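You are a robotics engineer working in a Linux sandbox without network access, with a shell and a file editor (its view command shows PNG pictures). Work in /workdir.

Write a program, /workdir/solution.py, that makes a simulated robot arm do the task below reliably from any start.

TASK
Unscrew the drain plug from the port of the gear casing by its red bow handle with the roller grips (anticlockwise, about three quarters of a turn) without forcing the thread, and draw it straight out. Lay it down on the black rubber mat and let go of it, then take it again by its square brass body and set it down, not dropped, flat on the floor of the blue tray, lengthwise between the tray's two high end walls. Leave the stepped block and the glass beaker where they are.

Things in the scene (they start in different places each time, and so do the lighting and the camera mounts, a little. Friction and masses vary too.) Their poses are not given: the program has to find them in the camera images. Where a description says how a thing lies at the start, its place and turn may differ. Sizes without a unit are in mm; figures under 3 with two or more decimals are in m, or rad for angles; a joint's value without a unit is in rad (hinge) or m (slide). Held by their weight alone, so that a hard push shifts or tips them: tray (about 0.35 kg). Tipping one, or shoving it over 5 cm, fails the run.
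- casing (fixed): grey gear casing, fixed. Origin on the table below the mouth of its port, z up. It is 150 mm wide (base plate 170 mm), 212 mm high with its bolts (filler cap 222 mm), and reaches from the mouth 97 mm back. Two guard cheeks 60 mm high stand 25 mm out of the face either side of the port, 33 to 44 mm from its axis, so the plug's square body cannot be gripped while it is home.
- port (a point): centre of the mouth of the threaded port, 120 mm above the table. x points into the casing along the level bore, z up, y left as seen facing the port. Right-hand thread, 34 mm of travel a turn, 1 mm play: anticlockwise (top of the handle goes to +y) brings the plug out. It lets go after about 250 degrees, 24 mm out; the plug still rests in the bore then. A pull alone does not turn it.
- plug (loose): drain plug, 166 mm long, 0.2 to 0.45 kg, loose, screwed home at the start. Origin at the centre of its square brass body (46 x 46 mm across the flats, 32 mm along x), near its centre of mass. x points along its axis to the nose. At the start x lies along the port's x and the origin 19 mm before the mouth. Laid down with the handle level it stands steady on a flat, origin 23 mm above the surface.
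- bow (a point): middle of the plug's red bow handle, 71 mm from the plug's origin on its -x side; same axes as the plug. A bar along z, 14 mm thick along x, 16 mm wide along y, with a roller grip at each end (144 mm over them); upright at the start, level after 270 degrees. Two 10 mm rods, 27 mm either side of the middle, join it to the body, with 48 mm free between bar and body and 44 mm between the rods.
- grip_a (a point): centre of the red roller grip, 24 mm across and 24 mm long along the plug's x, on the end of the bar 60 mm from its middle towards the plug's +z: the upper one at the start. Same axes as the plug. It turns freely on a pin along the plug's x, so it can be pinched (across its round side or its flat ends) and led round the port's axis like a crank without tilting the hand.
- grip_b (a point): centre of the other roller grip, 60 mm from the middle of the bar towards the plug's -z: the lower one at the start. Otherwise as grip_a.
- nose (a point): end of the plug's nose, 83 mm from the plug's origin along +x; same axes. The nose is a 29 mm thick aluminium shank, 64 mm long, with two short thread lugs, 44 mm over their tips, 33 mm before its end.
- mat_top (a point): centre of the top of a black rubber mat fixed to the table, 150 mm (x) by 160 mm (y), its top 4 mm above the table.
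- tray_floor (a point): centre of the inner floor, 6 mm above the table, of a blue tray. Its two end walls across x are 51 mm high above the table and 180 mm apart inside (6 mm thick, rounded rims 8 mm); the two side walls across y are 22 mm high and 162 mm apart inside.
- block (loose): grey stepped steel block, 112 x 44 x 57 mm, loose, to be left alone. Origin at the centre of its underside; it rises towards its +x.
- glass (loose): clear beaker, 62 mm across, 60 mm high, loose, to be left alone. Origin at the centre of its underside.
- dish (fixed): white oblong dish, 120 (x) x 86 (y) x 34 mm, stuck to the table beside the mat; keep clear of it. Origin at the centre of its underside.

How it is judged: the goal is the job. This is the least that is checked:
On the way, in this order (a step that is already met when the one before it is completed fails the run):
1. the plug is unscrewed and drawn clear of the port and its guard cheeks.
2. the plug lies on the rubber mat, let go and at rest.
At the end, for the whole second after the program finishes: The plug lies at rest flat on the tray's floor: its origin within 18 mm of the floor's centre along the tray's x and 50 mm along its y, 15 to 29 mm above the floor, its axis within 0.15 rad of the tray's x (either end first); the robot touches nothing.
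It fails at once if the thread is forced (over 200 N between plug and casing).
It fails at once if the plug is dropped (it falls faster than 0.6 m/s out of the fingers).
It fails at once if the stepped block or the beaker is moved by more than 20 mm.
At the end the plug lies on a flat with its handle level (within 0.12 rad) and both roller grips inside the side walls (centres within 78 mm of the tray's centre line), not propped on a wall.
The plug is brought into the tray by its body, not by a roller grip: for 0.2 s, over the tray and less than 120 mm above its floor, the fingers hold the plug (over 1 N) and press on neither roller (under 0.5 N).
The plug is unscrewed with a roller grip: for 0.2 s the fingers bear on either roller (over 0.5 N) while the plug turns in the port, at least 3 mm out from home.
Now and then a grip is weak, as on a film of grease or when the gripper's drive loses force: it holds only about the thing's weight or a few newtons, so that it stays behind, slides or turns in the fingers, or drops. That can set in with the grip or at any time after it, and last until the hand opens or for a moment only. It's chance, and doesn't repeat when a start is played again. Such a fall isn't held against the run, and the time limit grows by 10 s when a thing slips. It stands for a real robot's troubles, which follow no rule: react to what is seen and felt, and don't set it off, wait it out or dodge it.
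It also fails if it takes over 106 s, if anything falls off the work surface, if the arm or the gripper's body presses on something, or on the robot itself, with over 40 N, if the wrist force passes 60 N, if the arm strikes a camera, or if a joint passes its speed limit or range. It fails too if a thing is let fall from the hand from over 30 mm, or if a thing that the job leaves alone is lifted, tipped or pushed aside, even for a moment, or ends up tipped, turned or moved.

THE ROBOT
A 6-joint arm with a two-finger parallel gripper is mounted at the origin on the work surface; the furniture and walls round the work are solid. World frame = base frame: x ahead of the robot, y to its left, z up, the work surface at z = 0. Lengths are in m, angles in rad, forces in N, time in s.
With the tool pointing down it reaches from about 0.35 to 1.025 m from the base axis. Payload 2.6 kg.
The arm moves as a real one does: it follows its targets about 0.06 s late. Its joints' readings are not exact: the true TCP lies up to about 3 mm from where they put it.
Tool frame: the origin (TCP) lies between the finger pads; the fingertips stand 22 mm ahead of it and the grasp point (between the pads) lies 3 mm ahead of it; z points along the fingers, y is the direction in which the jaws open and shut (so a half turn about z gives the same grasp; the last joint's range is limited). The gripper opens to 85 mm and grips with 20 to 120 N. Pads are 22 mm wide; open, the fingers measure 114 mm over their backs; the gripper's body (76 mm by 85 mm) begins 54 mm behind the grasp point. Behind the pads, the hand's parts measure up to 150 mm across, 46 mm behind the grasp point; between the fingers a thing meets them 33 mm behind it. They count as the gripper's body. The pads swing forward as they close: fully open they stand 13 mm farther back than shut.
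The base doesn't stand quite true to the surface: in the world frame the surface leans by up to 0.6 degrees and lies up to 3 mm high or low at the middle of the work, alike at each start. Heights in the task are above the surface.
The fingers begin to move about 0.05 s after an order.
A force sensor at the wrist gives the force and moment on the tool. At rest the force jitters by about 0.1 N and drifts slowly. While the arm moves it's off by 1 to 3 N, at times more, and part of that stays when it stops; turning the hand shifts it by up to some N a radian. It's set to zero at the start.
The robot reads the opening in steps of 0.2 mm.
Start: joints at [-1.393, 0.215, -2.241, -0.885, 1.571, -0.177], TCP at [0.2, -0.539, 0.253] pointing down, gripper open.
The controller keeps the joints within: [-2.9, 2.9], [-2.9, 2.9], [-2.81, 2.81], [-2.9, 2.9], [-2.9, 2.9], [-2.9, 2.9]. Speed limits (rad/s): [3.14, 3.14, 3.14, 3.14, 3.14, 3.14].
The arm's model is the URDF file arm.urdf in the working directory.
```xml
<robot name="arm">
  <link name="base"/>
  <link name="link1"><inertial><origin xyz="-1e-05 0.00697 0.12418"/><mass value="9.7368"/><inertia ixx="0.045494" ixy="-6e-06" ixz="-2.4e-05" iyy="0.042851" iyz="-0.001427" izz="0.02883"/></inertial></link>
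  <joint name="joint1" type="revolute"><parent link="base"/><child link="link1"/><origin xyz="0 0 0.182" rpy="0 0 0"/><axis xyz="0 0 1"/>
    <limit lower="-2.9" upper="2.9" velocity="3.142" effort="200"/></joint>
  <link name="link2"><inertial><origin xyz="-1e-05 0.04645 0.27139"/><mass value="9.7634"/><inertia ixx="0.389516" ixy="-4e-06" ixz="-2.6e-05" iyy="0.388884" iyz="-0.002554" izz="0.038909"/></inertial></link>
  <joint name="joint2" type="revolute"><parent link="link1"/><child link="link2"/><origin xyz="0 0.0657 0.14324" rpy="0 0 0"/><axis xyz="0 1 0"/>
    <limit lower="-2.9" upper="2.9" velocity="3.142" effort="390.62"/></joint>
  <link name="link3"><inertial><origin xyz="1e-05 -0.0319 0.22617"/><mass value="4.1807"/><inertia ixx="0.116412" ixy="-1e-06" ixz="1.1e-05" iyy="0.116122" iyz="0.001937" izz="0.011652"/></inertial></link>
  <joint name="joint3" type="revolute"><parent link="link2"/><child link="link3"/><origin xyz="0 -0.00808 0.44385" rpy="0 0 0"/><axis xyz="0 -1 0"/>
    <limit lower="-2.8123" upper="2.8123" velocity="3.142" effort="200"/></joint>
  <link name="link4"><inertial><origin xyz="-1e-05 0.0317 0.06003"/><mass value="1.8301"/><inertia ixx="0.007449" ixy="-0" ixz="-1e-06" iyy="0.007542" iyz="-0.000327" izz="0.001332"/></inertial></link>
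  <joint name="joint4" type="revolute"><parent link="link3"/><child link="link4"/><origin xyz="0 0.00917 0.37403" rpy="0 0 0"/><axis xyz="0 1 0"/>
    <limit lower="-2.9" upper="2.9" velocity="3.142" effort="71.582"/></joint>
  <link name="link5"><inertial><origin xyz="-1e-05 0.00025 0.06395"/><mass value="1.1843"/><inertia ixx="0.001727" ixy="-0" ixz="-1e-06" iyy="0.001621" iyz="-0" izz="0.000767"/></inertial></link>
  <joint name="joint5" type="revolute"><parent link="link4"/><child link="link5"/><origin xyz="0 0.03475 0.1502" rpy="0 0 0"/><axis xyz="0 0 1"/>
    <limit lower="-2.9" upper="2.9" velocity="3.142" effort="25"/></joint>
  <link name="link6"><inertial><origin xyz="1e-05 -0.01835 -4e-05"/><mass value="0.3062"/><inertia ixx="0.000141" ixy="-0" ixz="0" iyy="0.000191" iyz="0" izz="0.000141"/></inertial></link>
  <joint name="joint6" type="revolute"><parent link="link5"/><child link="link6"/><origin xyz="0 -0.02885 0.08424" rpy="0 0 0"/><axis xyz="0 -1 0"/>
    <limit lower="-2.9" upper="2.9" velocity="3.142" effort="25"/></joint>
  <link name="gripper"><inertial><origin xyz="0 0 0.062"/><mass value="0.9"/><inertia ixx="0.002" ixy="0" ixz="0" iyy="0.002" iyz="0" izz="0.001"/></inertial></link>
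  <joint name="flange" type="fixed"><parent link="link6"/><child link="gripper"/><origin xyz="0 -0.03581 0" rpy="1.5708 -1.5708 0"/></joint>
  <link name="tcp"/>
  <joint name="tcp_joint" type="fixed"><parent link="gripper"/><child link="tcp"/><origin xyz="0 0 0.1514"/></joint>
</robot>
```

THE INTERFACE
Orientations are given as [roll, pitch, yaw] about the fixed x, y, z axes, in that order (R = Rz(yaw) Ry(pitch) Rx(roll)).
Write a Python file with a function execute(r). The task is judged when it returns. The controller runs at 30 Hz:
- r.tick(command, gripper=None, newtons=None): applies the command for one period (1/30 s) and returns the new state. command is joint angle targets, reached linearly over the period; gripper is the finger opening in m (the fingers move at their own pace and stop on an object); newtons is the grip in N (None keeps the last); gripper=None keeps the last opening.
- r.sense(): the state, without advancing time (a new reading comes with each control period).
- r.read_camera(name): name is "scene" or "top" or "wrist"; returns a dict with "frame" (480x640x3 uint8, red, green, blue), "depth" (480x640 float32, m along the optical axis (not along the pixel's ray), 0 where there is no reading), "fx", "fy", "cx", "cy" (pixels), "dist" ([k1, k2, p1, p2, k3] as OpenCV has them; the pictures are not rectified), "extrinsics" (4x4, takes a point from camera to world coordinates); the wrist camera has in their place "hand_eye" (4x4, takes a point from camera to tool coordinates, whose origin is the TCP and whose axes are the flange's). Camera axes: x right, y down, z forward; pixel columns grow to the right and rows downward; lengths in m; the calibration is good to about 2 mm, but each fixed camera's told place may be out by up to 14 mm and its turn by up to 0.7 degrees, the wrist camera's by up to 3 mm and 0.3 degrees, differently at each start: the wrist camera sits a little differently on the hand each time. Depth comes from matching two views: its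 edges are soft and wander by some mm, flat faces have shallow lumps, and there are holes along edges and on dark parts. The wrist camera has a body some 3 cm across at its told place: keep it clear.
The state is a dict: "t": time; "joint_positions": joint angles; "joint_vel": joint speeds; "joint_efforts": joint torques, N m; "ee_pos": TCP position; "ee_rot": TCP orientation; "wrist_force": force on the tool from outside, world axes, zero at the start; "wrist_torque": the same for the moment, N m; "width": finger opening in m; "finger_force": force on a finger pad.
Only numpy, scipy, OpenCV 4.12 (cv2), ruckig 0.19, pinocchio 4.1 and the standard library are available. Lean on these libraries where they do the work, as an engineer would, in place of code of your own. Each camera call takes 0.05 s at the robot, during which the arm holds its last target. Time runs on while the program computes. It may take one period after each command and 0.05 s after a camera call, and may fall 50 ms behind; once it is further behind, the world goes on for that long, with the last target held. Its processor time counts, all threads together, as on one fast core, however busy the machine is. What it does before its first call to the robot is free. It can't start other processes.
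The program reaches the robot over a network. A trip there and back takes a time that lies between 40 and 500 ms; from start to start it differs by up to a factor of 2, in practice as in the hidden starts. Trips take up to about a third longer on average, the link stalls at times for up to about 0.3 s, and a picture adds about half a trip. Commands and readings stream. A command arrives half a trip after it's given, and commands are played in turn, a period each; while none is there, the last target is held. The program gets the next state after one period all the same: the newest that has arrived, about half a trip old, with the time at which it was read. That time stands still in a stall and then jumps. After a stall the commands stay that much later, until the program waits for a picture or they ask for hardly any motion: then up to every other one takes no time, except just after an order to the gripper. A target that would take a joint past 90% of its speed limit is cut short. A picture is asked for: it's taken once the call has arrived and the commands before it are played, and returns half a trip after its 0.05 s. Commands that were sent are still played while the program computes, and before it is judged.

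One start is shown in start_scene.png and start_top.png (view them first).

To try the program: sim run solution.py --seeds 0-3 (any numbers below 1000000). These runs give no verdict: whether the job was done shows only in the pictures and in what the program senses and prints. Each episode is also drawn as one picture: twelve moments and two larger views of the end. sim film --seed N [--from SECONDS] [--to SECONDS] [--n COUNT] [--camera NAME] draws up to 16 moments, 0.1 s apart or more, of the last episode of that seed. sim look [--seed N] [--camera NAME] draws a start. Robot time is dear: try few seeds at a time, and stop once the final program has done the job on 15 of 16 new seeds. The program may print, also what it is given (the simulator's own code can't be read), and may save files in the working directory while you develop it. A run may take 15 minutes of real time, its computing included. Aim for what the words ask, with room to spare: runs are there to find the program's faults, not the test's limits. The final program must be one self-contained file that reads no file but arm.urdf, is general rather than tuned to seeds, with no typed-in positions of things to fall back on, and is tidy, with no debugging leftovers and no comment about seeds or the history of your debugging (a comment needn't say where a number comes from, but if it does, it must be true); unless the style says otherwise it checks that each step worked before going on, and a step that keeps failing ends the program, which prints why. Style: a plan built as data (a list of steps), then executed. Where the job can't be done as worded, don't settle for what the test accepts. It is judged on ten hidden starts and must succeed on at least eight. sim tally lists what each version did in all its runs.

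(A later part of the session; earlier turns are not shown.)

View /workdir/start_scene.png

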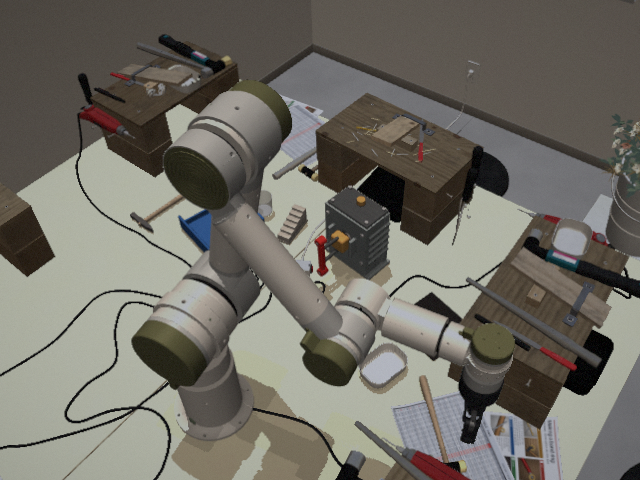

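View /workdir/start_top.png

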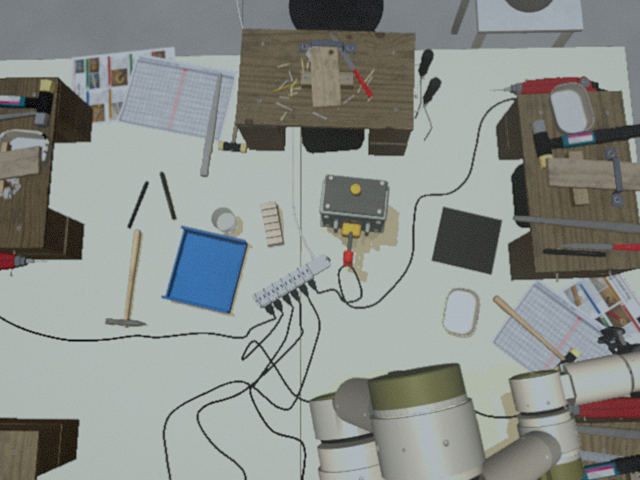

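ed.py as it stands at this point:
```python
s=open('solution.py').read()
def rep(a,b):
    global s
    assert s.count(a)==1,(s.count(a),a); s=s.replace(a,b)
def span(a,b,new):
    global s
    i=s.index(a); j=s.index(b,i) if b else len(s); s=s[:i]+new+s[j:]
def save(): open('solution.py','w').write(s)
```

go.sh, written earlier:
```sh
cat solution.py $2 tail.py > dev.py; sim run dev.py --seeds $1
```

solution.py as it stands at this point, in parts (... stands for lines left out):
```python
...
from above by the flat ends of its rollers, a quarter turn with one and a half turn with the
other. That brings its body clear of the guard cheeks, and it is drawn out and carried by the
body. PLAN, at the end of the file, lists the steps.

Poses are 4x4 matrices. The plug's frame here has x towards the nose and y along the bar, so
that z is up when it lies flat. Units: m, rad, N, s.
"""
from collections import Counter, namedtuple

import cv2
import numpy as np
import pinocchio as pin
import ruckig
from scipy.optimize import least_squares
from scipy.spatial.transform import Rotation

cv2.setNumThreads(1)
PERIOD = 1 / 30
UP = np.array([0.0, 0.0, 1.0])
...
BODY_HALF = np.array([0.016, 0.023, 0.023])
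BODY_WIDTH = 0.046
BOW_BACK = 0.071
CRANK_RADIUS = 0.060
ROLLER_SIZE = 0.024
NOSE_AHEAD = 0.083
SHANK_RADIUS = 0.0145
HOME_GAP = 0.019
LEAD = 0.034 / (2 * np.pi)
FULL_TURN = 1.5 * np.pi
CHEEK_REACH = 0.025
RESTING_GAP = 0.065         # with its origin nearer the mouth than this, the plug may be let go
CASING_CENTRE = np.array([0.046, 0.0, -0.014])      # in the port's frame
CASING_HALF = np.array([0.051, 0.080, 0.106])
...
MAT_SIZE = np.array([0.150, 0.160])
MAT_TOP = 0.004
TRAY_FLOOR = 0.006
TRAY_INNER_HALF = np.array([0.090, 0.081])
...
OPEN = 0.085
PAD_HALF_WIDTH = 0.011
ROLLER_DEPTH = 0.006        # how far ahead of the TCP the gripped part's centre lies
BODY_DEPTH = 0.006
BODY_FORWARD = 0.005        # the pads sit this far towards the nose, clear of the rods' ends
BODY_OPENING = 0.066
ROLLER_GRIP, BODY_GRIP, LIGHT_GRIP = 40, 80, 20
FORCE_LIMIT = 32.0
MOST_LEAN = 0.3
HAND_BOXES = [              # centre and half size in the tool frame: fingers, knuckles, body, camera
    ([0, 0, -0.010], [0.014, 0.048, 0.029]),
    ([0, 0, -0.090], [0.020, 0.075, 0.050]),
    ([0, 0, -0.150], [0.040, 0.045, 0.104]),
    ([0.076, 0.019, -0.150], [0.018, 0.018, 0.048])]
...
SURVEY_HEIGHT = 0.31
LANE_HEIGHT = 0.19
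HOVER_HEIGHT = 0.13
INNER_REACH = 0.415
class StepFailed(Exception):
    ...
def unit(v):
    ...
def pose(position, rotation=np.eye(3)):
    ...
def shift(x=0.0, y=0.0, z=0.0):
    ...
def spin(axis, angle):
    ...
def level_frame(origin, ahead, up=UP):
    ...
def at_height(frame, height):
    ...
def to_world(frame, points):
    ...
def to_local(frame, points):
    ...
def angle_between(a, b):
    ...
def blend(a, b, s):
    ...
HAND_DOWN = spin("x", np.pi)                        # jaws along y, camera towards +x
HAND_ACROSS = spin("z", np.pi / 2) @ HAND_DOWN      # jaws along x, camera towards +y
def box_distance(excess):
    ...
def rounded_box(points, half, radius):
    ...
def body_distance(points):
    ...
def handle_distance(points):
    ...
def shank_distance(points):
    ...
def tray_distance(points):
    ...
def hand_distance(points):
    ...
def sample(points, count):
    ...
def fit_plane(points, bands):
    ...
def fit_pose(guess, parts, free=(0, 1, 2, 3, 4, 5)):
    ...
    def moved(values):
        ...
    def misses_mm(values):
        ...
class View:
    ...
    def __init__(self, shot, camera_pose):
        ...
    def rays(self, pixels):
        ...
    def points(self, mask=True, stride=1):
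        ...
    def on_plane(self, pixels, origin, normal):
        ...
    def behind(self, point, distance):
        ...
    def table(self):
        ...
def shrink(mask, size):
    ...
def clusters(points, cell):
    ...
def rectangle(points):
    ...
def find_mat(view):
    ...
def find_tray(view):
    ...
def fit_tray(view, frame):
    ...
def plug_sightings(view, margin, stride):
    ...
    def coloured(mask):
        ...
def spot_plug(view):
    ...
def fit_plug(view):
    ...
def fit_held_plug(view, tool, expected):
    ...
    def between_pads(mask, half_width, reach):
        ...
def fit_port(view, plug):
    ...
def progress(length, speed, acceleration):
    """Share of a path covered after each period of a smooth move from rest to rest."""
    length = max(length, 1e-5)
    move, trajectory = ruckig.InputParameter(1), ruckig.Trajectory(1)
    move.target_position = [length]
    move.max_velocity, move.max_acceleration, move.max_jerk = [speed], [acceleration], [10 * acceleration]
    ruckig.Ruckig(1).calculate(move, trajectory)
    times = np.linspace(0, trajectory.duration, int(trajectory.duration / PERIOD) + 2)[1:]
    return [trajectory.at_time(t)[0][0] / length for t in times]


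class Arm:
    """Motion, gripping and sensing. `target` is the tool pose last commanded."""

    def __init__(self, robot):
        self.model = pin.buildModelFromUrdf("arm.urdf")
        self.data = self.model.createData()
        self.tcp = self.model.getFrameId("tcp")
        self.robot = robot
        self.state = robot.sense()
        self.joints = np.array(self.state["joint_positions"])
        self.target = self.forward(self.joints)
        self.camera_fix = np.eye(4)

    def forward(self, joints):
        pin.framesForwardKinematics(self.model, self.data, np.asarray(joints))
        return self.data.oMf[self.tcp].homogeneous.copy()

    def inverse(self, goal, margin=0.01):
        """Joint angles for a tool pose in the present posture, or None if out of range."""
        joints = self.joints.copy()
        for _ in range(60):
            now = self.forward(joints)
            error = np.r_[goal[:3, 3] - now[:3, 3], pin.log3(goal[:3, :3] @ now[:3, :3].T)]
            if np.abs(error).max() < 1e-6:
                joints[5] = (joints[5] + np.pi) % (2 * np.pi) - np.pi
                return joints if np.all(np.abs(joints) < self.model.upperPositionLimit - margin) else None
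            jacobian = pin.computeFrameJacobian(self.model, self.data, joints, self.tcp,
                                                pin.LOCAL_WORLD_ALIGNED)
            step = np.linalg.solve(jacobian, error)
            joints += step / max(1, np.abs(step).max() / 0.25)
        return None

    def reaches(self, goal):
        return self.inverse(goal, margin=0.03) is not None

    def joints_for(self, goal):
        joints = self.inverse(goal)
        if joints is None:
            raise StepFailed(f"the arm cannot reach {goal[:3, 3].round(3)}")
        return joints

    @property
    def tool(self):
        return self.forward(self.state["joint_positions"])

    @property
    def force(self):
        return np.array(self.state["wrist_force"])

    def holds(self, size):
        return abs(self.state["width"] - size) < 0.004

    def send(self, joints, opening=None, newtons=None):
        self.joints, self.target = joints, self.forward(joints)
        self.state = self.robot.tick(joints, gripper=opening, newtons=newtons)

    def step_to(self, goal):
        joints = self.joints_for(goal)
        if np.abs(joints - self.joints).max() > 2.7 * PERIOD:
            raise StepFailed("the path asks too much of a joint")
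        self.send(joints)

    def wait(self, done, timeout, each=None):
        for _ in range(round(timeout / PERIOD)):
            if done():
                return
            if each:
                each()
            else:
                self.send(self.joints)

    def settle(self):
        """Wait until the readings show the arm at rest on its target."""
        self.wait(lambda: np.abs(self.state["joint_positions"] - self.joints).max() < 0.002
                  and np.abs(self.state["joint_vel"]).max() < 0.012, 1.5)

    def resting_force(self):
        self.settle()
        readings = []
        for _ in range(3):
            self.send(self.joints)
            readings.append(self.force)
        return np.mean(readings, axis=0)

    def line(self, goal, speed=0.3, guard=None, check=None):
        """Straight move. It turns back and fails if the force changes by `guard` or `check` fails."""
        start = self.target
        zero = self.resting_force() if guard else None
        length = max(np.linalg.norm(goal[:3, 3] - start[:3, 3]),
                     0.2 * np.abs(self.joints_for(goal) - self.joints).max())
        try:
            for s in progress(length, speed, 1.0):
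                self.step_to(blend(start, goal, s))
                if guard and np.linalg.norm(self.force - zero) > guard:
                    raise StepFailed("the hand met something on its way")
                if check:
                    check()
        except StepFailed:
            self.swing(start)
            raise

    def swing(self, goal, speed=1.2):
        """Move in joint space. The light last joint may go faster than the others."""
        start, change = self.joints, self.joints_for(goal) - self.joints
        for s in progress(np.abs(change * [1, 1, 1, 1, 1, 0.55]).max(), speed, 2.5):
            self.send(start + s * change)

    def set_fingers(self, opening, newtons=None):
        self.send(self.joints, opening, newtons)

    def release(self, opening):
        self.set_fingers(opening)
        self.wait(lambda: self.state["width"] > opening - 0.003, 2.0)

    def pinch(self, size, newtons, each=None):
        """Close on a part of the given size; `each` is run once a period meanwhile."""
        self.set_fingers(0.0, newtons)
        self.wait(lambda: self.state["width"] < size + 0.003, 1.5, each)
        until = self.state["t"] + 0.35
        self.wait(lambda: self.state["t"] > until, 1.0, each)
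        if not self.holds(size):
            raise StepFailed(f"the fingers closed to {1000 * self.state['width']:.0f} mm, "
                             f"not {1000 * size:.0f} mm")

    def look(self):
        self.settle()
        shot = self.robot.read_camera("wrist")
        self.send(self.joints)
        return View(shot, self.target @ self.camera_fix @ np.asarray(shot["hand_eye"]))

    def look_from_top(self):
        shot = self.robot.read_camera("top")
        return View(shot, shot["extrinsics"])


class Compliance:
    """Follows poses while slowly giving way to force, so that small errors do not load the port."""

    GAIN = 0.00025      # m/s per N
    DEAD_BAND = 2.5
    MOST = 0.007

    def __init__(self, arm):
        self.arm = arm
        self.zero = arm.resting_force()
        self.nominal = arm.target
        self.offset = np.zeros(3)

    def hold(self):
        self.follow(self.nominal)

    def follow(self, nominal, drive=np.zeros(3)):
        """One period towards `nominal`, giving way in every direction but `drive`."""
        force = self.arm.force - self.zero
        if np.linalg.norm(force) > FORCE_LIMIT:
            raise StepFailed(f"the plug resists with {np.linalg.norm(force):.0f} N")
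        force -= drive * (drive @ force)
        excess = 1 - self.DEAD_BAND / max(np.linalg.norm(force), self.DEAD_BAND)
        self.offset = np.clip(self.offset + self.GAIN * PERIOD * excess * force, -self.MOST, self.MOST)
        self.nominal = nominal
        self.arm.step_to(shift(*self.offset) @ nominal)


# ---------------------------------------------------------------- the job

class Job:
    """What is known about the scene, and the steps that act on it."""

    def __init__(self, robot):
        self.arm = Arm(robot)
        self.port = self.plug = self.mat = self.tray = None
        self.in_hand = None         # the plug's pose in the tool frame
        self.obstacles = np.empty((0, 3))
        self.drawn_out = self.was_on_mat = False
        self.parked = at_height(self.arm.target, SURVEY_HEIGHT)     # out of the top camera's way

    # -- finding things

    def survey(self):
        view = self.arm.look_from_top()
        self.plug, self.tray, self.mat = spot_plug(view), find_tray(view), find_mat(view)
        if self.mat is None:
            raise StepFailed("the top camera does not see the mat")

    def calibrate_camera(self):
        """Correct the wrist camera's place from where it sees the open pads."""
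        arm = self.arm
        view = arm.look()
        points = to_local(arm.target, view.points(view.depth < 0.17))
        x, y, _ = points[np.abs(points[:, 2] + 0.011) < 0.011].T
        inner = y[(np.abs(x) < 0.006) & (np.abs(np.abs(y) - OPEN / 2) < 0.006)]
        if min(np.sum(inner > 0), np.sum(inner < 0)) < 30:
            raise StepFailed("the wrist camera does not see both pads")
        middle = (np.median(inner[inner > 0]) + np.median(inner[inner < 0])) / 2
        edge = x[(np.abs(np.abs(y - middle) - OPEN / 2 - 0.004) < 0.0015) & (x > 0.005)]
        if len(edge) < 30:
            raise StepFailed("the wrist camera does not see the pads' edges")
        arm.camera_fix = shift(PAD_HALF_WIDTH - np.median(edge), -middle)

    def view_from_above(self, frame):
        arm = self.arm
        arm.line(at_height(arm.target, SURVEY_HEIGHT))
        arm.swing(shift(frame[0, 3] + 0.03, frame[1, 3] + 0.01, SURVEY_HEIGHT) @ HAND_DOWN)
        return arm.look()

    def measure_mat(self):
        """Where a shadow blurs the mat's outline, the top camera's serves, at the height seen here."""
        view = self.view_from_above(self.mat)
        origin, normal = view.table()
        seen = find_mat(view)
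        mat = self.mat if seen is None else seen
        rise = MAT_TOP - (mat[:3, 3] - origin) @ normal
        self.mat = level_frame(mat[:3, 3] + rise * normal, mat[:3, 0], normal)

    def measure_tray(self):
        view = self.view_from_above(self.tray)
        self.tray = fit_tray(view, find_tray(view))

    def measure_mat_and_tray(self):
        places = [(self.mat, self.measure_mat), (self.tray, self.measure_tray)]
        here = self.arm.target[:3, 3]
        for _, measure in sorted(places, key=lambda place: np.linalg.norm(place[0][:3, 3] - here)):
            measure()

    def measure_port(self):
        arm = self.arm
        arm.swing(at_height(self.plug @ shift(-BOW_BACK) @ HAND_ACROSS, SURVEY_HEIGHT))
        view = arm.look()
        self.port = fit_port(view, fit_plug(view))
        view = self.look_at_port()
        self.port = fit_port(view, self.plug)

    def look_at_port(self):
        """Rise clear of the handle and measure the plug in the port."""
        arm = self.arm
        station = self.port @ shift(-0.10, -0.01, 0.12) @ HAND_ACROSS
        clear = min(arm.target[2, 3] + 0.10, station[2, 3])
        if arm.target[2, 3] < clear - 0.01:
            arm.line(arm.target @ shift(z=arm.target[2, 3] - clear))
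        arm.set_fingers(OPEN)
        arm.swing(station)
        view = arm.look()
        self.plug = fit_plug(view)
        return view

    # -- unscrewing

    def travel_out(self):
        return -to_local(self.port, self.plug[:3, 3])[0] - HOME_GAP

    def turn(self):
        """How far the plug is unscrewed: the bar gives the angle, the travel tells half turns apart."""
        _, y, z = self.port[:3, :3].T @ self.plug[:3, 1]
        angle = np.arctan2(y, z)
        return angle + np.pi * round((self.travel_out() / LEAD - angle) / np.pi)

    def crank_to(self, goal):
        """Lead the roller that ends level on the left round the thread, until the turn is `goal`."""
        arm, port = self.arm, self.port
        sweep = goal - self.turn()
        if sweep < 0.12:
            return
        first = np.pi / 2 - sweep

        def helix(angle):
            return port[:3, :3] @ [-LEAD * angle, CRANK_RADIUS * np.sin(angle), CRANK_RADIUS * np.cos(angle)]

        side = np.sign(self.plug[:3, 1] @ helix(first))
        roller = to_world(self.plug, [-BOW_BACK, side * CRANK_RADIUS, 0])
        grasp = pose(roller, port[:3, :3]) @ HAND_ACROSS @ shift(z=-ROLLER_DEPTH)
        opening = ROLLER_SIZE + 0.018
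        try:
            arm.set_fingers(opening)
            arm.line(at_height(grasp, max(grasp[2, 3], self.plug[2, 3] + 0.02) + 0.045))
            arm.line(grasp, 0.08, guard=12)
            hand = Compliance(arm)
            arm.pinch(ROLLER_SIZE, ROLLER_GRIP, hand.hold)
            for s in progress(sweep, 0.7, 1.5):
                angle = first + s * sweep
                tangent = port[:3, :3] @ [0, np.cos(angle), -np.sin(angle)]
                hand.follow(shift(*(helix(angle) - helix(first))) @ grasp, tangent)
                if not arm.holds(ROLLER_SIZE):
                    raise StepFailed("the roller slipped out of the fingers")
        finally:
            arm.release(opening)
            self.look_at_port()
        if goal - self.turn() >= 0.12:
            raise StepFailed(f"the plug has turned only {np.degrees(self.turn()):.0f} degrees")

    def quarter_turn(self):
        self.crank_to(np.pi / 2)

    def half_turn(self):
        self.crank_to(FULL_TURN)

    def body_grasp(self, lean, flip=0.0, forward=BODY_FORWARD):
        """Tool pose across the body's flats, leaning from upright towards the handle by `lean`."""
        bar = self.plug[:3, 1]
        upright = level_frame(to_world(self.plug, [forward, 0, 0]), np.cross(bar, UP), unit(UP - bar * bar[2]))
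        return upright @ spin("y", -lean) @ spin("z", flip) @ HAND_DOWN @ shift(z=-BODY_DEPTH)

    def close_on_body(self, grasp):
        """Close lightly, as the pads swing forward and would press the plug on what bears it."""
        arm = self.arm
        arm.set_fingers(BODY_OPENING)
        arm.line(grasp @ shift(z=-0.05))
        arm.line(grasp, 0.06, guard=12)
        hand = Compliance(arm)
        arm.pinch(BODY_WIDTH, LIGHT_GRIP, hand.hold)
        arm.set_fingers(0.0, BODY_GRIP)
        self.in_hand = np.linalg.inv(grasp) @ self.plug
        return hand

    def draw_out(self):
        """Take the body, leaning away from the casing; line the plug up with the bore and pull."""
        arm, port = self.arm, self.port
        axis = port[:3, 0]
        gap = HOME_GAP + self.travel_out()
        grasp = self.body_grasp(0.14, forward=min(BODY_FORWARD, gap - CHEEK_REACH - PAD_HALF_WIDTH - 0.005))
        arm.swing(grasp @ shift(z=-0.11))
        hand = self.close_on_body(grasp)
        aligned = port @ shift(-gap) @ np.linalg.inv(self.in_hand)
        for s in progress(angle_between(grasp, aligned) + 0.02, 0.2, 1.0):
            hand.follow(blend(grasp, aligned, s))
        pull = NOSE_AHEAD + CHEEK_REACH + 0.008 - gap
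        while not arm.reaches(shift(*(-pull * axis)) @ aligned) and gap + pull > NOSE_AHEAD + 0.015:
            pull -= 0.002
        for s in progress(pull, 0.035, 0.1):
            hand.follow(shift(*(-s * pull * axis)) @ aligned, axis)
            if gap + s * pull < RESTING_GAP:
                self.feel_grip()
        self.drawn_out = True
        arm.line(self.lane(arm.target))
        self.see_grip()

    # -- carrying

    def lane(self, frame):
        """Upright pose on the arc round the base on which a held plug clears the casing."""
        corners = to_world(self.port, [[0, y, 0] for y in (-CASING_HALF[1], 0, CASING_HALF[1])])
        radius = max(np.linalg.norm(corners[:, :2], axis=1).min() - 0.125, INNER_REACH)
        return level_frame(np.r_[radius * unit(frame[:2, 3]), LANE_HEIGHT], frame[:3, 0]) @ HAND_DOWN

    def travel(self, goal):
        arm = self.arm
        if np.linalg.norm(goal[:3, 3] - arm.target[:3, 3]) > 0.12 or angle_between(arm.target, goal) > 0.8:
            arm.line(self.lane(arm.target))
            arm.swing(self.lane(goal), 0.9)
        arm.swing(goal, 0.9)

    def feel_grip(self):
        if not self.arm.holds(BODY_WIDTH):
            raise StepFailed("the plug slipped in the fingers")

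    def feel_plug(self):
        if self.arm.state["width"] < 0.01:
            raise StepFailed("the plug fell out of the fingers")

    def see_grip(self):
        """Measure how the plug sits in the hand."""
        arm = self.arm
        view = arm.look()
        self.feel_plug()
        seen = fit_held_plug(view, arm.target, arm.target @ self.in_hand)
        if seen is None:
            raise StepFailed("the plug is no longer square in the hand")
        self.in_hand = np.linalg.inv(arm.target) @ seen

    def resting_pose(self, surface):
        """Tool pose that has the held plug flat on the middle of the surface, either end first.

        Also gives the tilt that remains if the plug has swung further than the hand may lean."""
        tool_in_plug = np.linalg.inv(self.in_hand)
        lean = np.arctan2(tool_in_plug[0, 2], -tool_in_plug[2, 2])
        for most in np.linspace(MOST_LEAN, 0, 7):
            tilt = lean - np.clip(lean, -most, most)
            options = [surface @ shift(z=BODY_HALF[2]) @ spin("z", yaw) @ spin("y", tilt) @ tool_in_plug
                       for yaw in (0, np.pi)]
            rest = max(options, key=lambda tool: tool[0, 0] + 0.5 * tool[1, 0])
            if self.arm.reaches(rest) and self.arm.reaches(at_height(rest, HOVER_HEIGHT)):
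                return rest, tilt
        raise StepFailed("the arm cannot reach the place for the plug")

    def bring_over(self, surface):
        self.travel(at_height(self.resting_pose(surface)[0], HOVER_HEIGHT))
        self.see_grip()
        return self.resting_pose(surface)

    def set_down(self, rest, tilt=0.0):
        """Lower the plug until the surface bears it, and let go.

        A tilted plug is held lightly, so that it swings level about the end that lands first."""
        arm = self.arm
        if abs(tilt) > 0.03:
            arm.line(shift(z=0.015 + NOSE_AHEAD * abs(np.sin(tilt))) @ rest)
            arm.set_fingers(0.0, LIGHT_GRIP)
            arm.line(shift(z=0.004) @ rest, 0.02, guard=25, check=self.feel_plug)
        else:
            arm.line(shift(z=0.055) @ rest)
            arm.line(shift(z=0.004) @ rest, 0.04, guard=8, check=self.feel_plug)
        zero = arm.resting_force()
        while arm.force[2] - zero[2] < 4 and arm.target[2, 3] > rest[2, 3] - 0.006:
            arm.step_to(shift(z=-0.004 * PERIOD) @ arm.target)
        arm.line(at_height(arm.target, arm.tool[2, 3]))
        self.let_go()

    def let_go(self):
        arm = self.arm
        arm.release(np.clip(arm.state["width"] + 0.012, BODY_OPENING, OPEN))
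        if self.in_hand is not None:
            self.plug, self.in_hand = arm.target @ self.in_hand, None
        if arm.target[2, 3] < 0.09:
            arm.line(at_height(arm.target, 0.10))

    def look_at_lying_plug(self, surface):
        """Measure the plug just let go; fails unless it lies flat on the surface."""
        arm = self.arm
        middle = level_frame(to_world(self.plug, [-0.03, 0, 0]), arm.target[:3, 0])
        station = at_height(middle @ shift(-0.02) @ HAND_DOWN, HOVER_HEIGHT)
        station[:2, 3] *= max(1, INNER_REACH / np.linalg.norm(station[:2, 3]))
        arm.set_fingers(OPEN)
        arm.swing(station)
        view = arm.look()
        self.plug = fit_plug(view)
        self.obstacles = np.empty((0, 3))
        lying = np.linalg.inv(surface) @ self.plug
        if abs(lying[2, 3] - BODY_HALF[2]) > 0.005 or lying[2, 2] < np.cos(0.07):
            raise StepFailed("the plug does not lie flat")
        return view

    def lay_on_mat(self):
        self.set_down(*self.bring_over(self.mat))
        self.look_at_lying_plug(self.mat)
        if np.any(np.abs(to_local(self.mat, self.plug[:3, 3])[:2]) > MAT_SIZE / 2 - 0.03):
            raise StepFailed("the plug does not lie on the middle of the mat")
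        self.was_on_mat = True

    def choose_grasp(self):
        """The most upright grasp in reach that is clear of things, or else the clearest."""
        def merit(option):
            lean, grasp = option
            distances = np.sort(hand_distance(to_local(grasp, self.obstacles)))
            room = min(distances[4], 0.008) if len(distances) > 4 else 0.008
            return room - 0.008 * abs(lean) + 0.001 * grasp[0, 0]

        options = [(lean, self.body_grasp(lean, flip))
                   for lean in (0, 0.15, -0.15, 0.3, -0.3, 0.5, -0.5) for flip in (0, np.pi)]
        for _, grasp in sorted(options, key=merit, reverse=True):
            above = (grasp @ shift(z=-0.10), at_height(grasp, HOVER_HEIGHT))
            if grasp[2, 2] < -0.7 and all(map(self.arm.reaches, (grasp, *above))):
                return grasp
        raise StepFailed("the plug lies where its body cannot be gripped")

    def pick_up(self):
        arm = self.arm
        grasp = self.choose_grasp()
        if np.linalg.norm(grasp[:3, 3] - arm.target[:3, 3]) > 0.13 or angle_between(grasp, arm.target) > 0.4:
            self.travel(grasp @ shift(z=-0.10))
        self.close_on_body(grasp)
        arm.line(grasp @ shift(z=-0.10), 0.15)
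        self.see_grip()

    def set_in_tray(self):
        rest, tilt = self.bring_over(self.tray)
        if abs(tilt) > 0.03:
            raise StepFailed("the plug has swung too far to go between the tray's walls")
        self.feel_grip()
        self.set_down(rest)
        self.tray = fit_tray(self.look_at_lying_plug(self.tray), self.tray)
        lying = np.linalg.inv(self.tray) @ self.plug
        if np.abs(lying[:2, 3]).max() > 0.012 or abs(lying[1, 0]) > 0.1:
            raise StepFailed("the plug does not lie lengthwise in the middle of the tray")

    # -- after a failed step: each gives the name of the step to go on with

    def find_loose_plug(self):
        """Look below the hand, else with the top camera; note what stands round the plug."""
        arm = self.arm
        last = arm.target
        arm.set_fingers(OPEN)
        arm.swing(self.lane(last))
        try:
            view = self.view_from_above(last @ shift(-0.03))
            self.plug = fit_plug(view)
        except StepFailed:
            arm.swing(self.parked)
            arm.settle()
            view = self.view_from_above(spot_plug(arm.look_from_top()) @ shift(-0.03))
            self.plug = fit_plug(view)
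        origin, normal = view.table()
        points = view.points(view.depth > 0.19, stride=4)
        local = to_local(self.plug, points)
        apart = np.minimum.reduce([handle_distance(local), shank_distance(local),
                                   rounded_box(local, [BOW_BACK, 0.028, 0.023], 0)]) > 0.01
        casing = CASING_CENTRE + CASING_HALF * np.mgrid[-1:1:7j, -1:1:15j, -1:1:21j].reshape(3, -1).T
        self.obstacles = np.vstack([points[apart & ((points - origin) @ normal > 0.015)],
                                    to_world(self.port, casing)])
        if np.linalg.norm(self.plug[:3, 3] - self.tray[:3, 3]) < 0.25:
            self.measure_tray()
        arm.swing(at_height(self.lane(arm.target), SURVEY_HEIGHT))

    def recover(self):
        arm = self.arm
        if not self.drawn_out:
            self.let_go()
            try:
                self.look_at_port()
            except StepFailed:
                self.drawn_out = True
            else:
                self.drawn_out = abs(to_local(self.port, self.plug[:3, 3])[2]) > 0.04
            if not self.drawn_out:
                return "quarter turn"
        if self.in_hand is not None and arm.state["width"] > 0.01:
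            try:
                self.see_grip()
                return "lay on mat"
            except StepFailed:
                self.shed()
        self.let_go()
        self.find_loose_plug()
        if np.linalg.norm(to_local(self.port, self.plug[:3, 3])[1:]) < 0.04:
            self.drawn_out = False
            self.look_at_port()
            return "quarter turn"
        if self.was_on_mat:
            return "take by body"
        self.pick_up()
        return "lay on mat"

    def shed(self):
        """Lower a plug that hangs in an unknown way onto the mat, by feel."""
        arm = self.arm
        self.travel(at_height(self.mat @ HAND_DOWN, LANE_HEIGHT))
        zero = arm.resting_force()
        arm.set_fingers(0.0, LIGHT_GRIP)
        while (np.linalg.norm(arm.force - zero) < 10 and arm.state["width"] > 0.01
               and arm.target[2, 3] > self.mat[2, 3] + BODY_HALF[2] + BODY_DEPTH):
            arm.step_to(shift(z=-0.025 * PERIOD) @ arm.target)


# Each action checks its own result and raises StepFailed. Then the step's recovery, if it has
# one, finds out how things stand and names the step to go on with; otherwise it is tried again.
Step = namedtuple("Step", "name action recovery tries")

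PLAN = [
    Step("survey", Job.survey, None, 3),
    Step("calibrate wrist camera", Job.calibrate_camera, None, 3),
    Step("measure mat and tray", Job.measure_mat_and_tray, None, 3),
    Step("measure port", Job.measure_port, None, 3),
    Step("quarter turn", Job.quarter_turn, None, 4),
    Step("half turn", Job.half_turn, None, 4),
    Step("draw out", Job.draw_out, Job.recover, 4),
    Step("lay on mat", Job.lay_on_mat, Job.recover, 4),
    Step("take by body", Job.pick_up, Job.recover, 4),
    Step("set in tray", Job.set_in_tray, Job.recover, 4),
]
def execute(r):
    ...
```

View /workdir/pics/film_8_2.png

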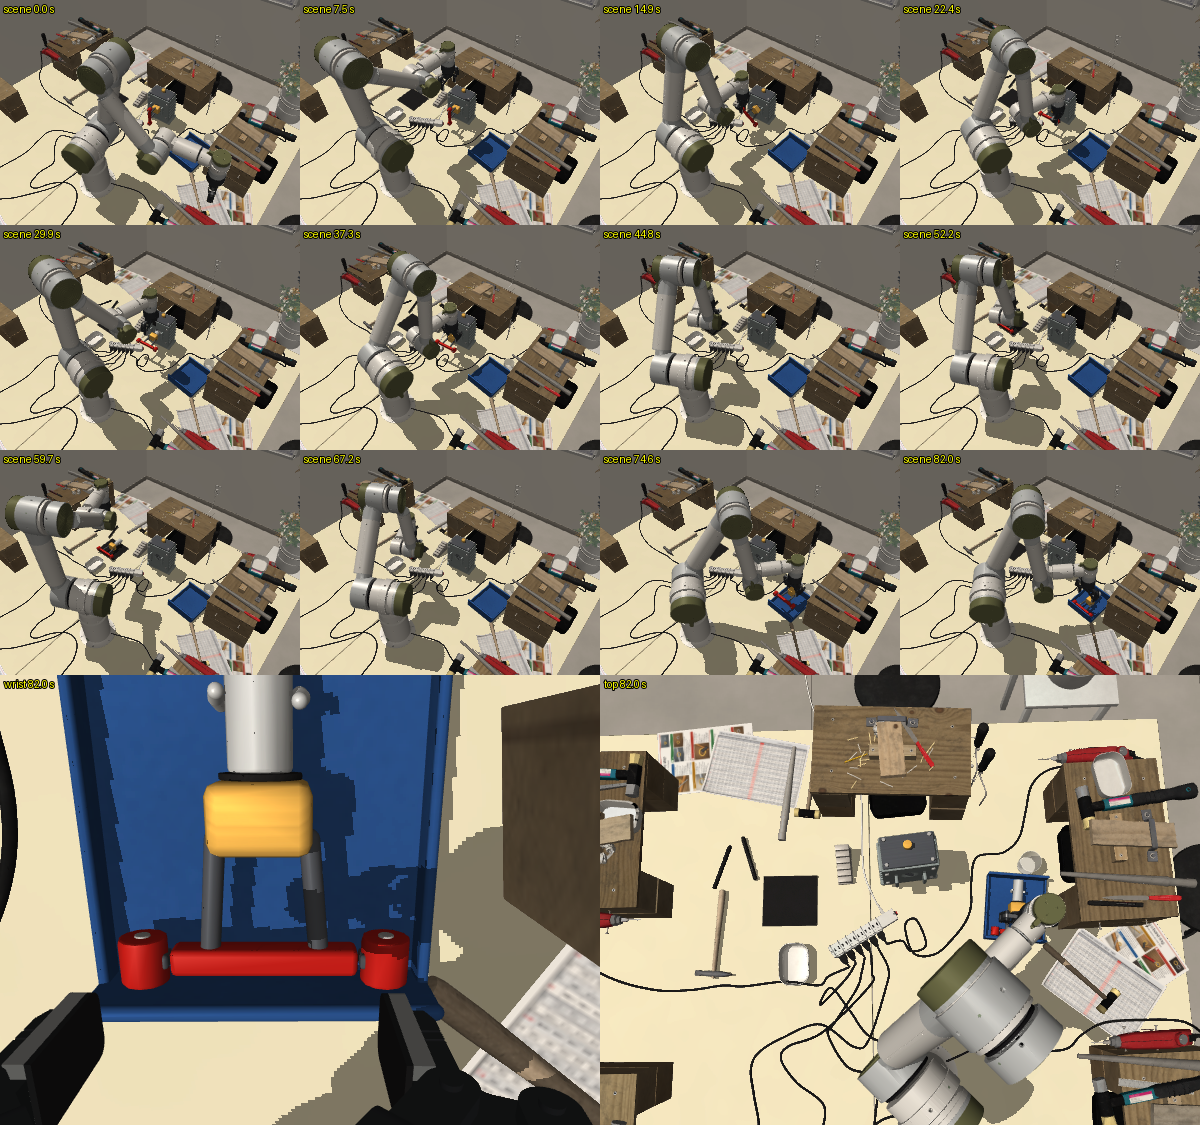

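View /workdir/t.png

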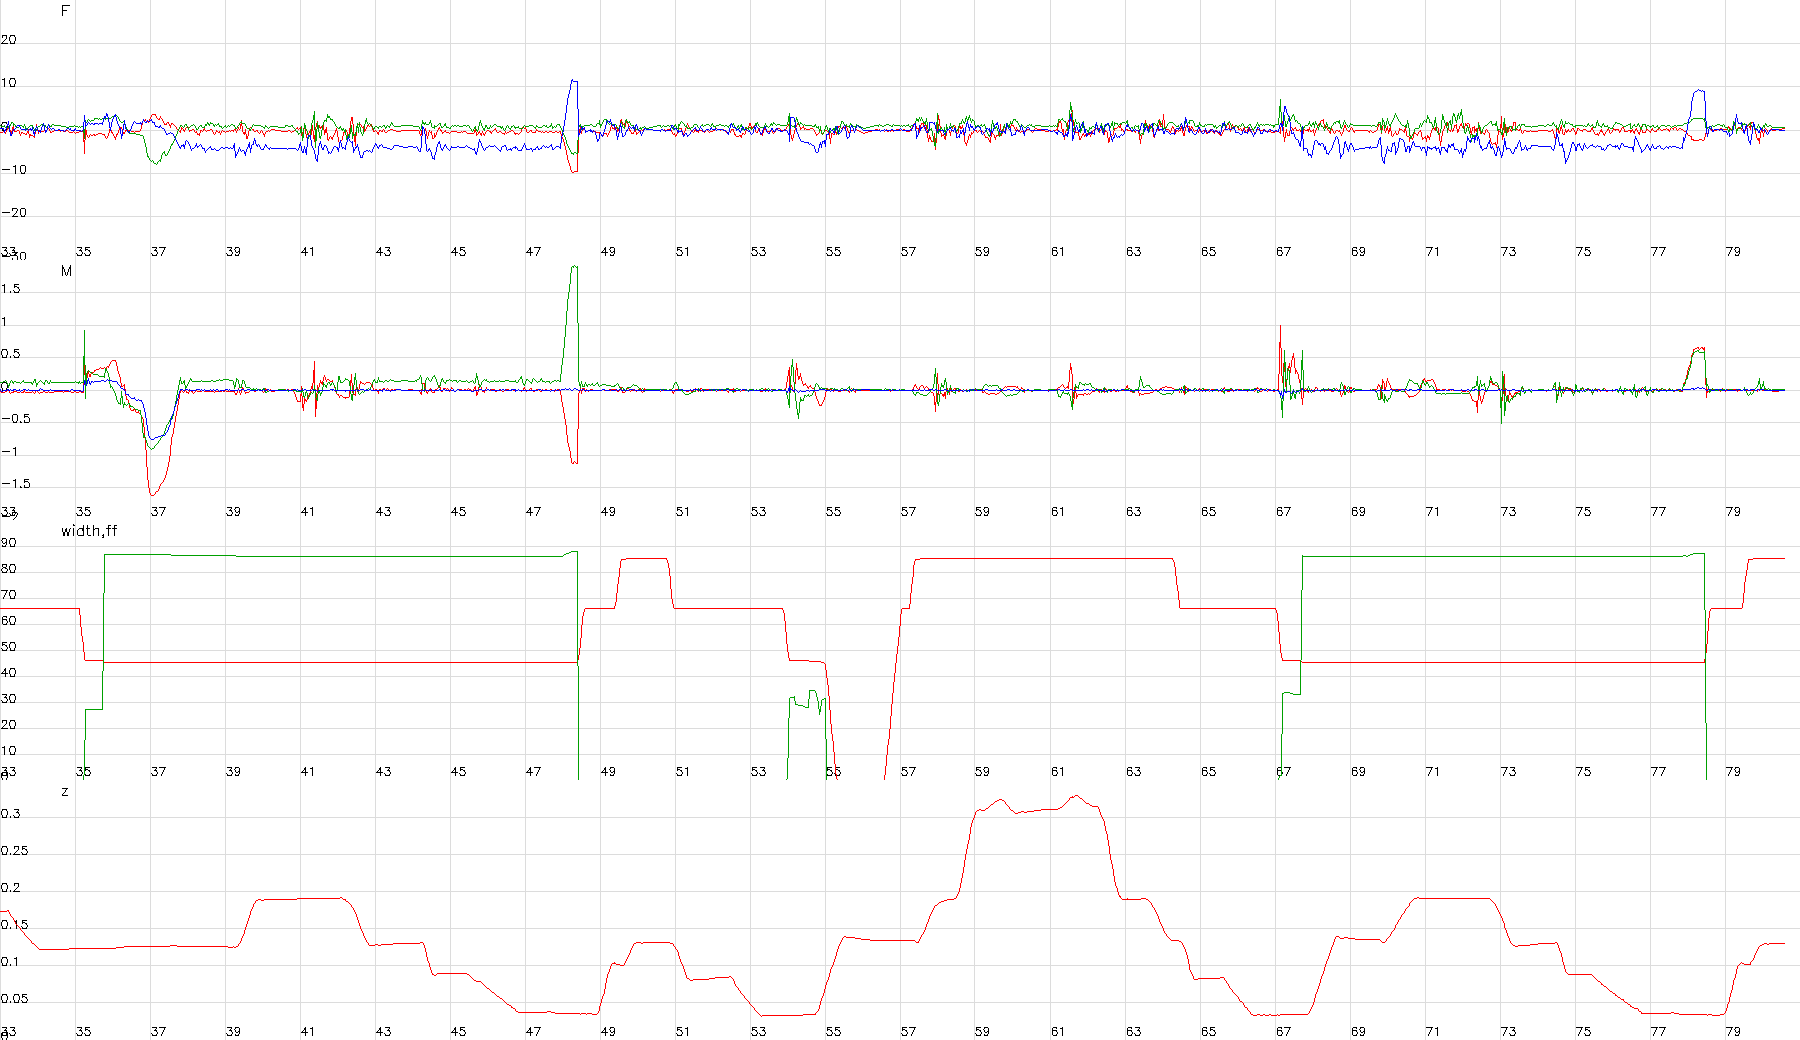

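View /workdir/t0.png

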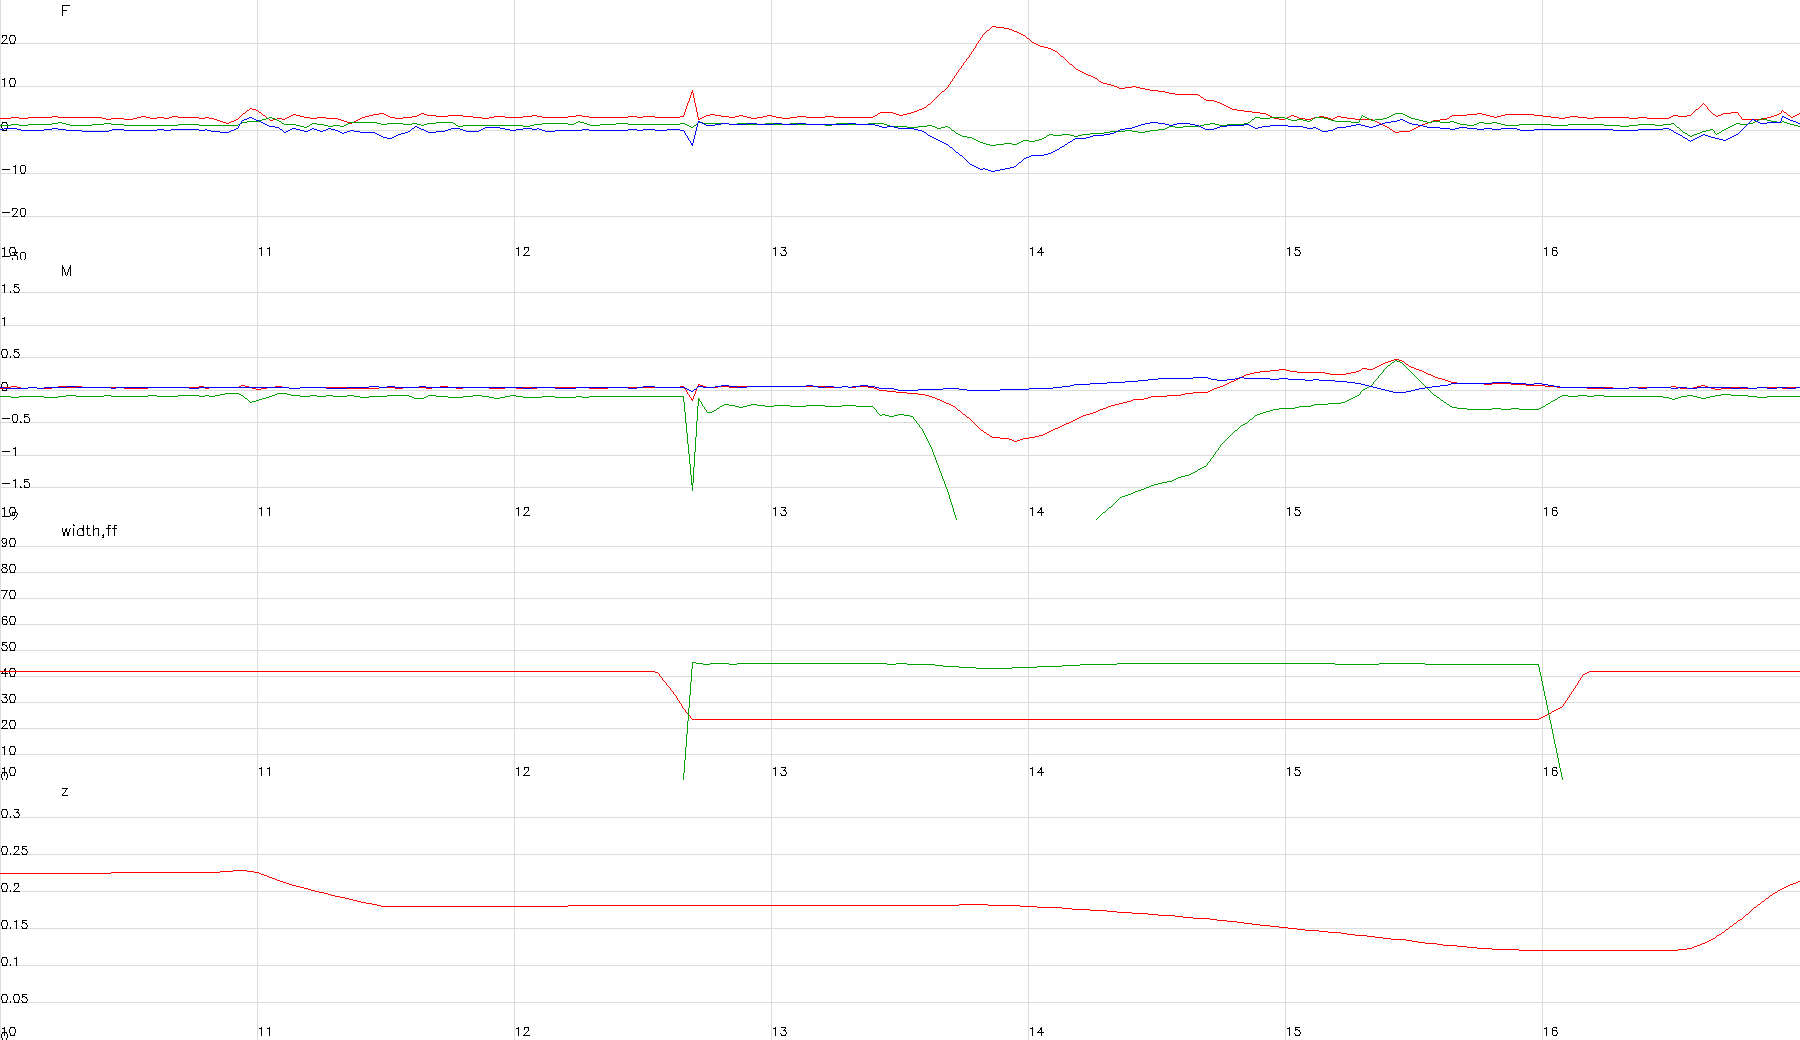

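```bash
cd /workdir; cat > e2.py <<'E'
from ed import *
rep('progress(sweep, 0.7, 1.5)','progress(sweep, 0.65, 0.5)')
rep('GAIN = 0.00025 ','GAIN = 0.0003  ')
rep('''        self.in_hand = np.linalg.inv(arm.target) @ seen
''','''        self.in_hand = np.linalg.inv(arm.target) @ seen
        return view
''')
span('    def bring_over','    def set_down','''    def bring_over(self, surface):
        """Hover a little short of the place, so that the camera looks into it, and check the grip."""
        self.travel(at_height(self.resting_pose(surface)[0] @ shift(-0.015), HOVER_HEIGHT))
        return self.see_grip()

''')
rep('''        self.set_down(*self.bring_over(self.mat))
''','''        self.bring_over(self.mat)
        self.set_down(*self.resting_pose(self.mat))
''')
rep('''        rest, tilt = self.bring_over(self.tray)
''','''        view = self.bring_over(self.tray)
        with suppress(StepFailed):      # if the plug hides the walls, the earlier measurement stands
            self.tray = fit_tray(view, self.tray)
        rest, tilt = self.resting_pose(self.tray)
''')
rep('namedtuple\n\nimport cv2','namedtuple\nfrom contextlib import suppress\n\nimport cv2')
save()
E
python3 e2.py
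cat > inj.py <<'E'

_send=Arm.send; _st={}
def _inj(a,q,opening=None,newtons=None):
    R=a.robot; j=getattr(R,'job',None); held=a.state['finger_force']>5
    if j is not None and j.port is not None:
        p=to_local(j.port,a.target[:3,3])
        C=dict(crank=R.tag=='crank_to' and p[0]<-.102 and p[2]>.04, early=R.tag=='draw_out' and p[0]<-.052, late=R.tag=='draw_out' and p[0]<-.088,
           lane=R.tag=='lay_on_mat' and abs(p[1])>.09, lane2=R.tag=='set_in_tray' and abs(p[1])<.05,
           tray=R.tag=='set_in_tray' and a.target[2,3]<.14 and np.linalg.norm(a.target[:2,3]-j.tray[:2,3])<.04)
        for k in _MODES:
            if held and C[k] and k not in _st: _st[k]=0; opening=.07; print('   inject',k,a.state['t'])
            elif k in _st:
                _st[k]+=1
                if opening is not None: _st[k]=99
                if _st[k]==14: opening=0.
    _send(a,q,opening,newtons)
Arm.send=_inj
E
t(){ (cat inj.py; echo "_MODES='$2'.split()") > i2.py; sh go.sh $1 i2.py; }; t 5 "crank early"; t 6 late; t 7 lane; t 8 tray
```

```text
seed 5: ran (76.16 s, 0.07 s of it while the program computed)
  peaks (forces smoothed over 0.04 s; joint_speed as a share of its limit): {'wrist_N': 23.03, 'joint_speed': 0.7}
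  printed:
       #5.7 measure_tray F16 [422.6 404.8   9.8] [0.  0.8 9.6]
       #9.8 measure_port F6 [588.   -2.  117.8] [ 0.2  0.7 -6.4]
       #19.2 crank_to F10 turn 90.9 [-28.4  -0.9  -0.2] [-0.9 -1.4 -0. ]
       inject crank 24.9833
       #26.9 crank_to F11 turn 142.7 [-32.1  -0.7  -0.2] [-52.7  -1.6  -0.5]
    26.9 s, half turn: the roller slipped out of the fingers
       #37.8 crank_to F10 turn 270.1 [-46.   -0.2  -1.5] [-0.1 -2.7 -1.2]
       inject early 44.5
       #48.0 draw_out F10 
       #57.4 lay_on_mat F24 [ 0.2 -1.2 21.8] [ 0.1 -0.  -1.3]
       #63.2 pick_up F5 
       #74.6 set_in_tray F10 [-0.4 -0.1 22.7] [ 0.  -0.2 -0.3] tray [423.9 405.4   8.8] [-0.   0.7  9.6]
    74.6 s: the plug lies in the tray.
       log d/r_77591.pkl min q3 -2.64
seed 5 drawn, picture: /workdir/pics/film_9_5.png
1 run
seed 6: ran (81.15 s, 0.1 s of it while the program computed)
  peaks (forces smoothed over 0.04 s; joint_speed as a share of its limit): {'wrist_N': 19.08, 'joint_speed': 0.69}
  printed:
       #5.2 measure_tray F7 [423.8 409.   12.5] [0.1 0.8 8. ]
       #9.0 measure_port F8 [595.3  24.9 120.6] [ 0.1  0.9 -3.6]
       #18.9 crank_to F17 turn 91.0 [-28.   -0.7   0.3] [-1.  -1.6 -0.1]
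       #31.2 crank_to F11 turn 269.5 [-45.6   0.3  -1.3] [ 0.5 -2.9 -1. ]
       inject late 38.9083
       #41.3 draw_out F8 
    41.3 s, draw out: the plug fell out of the fingers
       #53.0 pick_up F8 
       #64.3 lay_on_mat F21 [ 0.1 -0.2 23.7] [  -0.2    0.  -179.8]
       #69.1 pick_up F7 
       #79.7 set_in_tray F8 [ 0.4  0.2 23. ] [ -0.1  -0.3 179.6] tray [426.2 409.4  12.9] [0.2 0.5 8. ]
    79.7 s: the plug lies in the tray.
       log d/r_74134.pkl min q3 -2.62
seed 6 drawn, picture: /workdir/pics/film_10_6.png
1 run
seed 7: ran (97.11 s, 0.15 s of it while the program computed)
  peaks (forces smoothed over 0.04 s; joint_speed as a share of its limit): {'wrist_N': 22.15, 'joint_speed': 0.69}
  printed:
       #2.9 measure_tray F9 [ 465.7 -289.2    7.1] [0.3 1.1 1.4]
       #9.5 measure_port F6 [586.3  37.  119.5] [-0.1  0.7 -7.6]
       #18.5 crank_to F22 turn 91.0 [-28.8  -1.   -0.9] [-1.  -1.6 -0.1]
       #30.8 crank_to F10 turn 269.9 [-45.5  -0.   -1.5] [ 0.1 -2.9 -1.4]
       #40.8 draw_out F7 
       inject lane 41.35
       #43.8 lay_on_mat F6 [  28.9 -330.   111.6] [ 0.1 -3.1 -1.4]
    43.8 s, lay on mat: the plug fell out of the fingers
       #57.3 pick_up F7 
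       #66.9 lay_on_mat F11 [-1.  -0.3 22.8] [ 0.  -0.1  0. ]
       #71.8 pick_up F4 
    71.8 s, take by body: the plug fell out of the fingers
       #84.5 pick_up F10 
       #95.6 set_in_tray F12 [-1.2 -0.4 23. ] [ 0.1 -0.2  0.1] tray [ 468.  -288.     6.6] [0.2 0.9 1.5]
    95.6 s: the plug lies in the tray.
       log d/r_73012.pkl min q3 -2.64
seed 7 drawn, picture: /workdir/pics/film_11_7.png
1 run
seed 8: ran (82.2 s, 0.11 s of it while the program computed)
  peaks (forces smoothed over 0.04 s; joint_speed as a share of its limit): {'wrist_N': 23.04, 'joint_speed': 0.7}
  printed:
       #5.7 measure_tray F7 [455.1 380.   10.7] [-0.2  0.8 -2.8]
       #10.1 measure_port F9 [530.2  -3.2 119.6] [0.2 0.5 8.1]
       #20.3 crank_to F9 turn 91.0 [-28.2  -1.1   0.1] [-1.  -1.6 -0.2]
       #32.9 crank_to F11 turn 269.9 [-45.9  -0.   -1.6] [ 0.1 -2.8 -1.2]
       #43.3 draw_out F9 
       #53.3 lay_on_mat F23 [-0.8 -0.6 22.5] [ 0.1 -0.   0.2]
       #59.5 pick_up F7 
       inject tray 63.0333
       #64.4 set_in_tray F12 [  76.4 -662.1   15.2] [ 0.3 -0.  -5.5] tray [455.1 380.   10.7] [-0.2  0.8 -2.8]
    64.4 s, set in tray: the plug fell out of the fingers
       #70.2 measure_tray F4 [455.1 380.   10.7] [-0.2  0.8 -2.8]
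    70.2 s, set in tray: too little of the tray is in view
       #75.4 measure_tray F4 [455.1 380.   10.7] [-0.2  0.8 -2.8]
    75.4 s, set in tray: too little of the tray is in view
       #80.7 measure_tray F4 [455.1 380.   10.7] [-0.2  0.8 -2.8]
    80.7 s, set in tray: too little of the tray is in view
    Stopping: 'set in tray' failed 4 times.
       log d/r_80316.pkl min q3 -2.78
seed 8 drawn, picture: /workdir/pics/film_12_8.png
1 run
```

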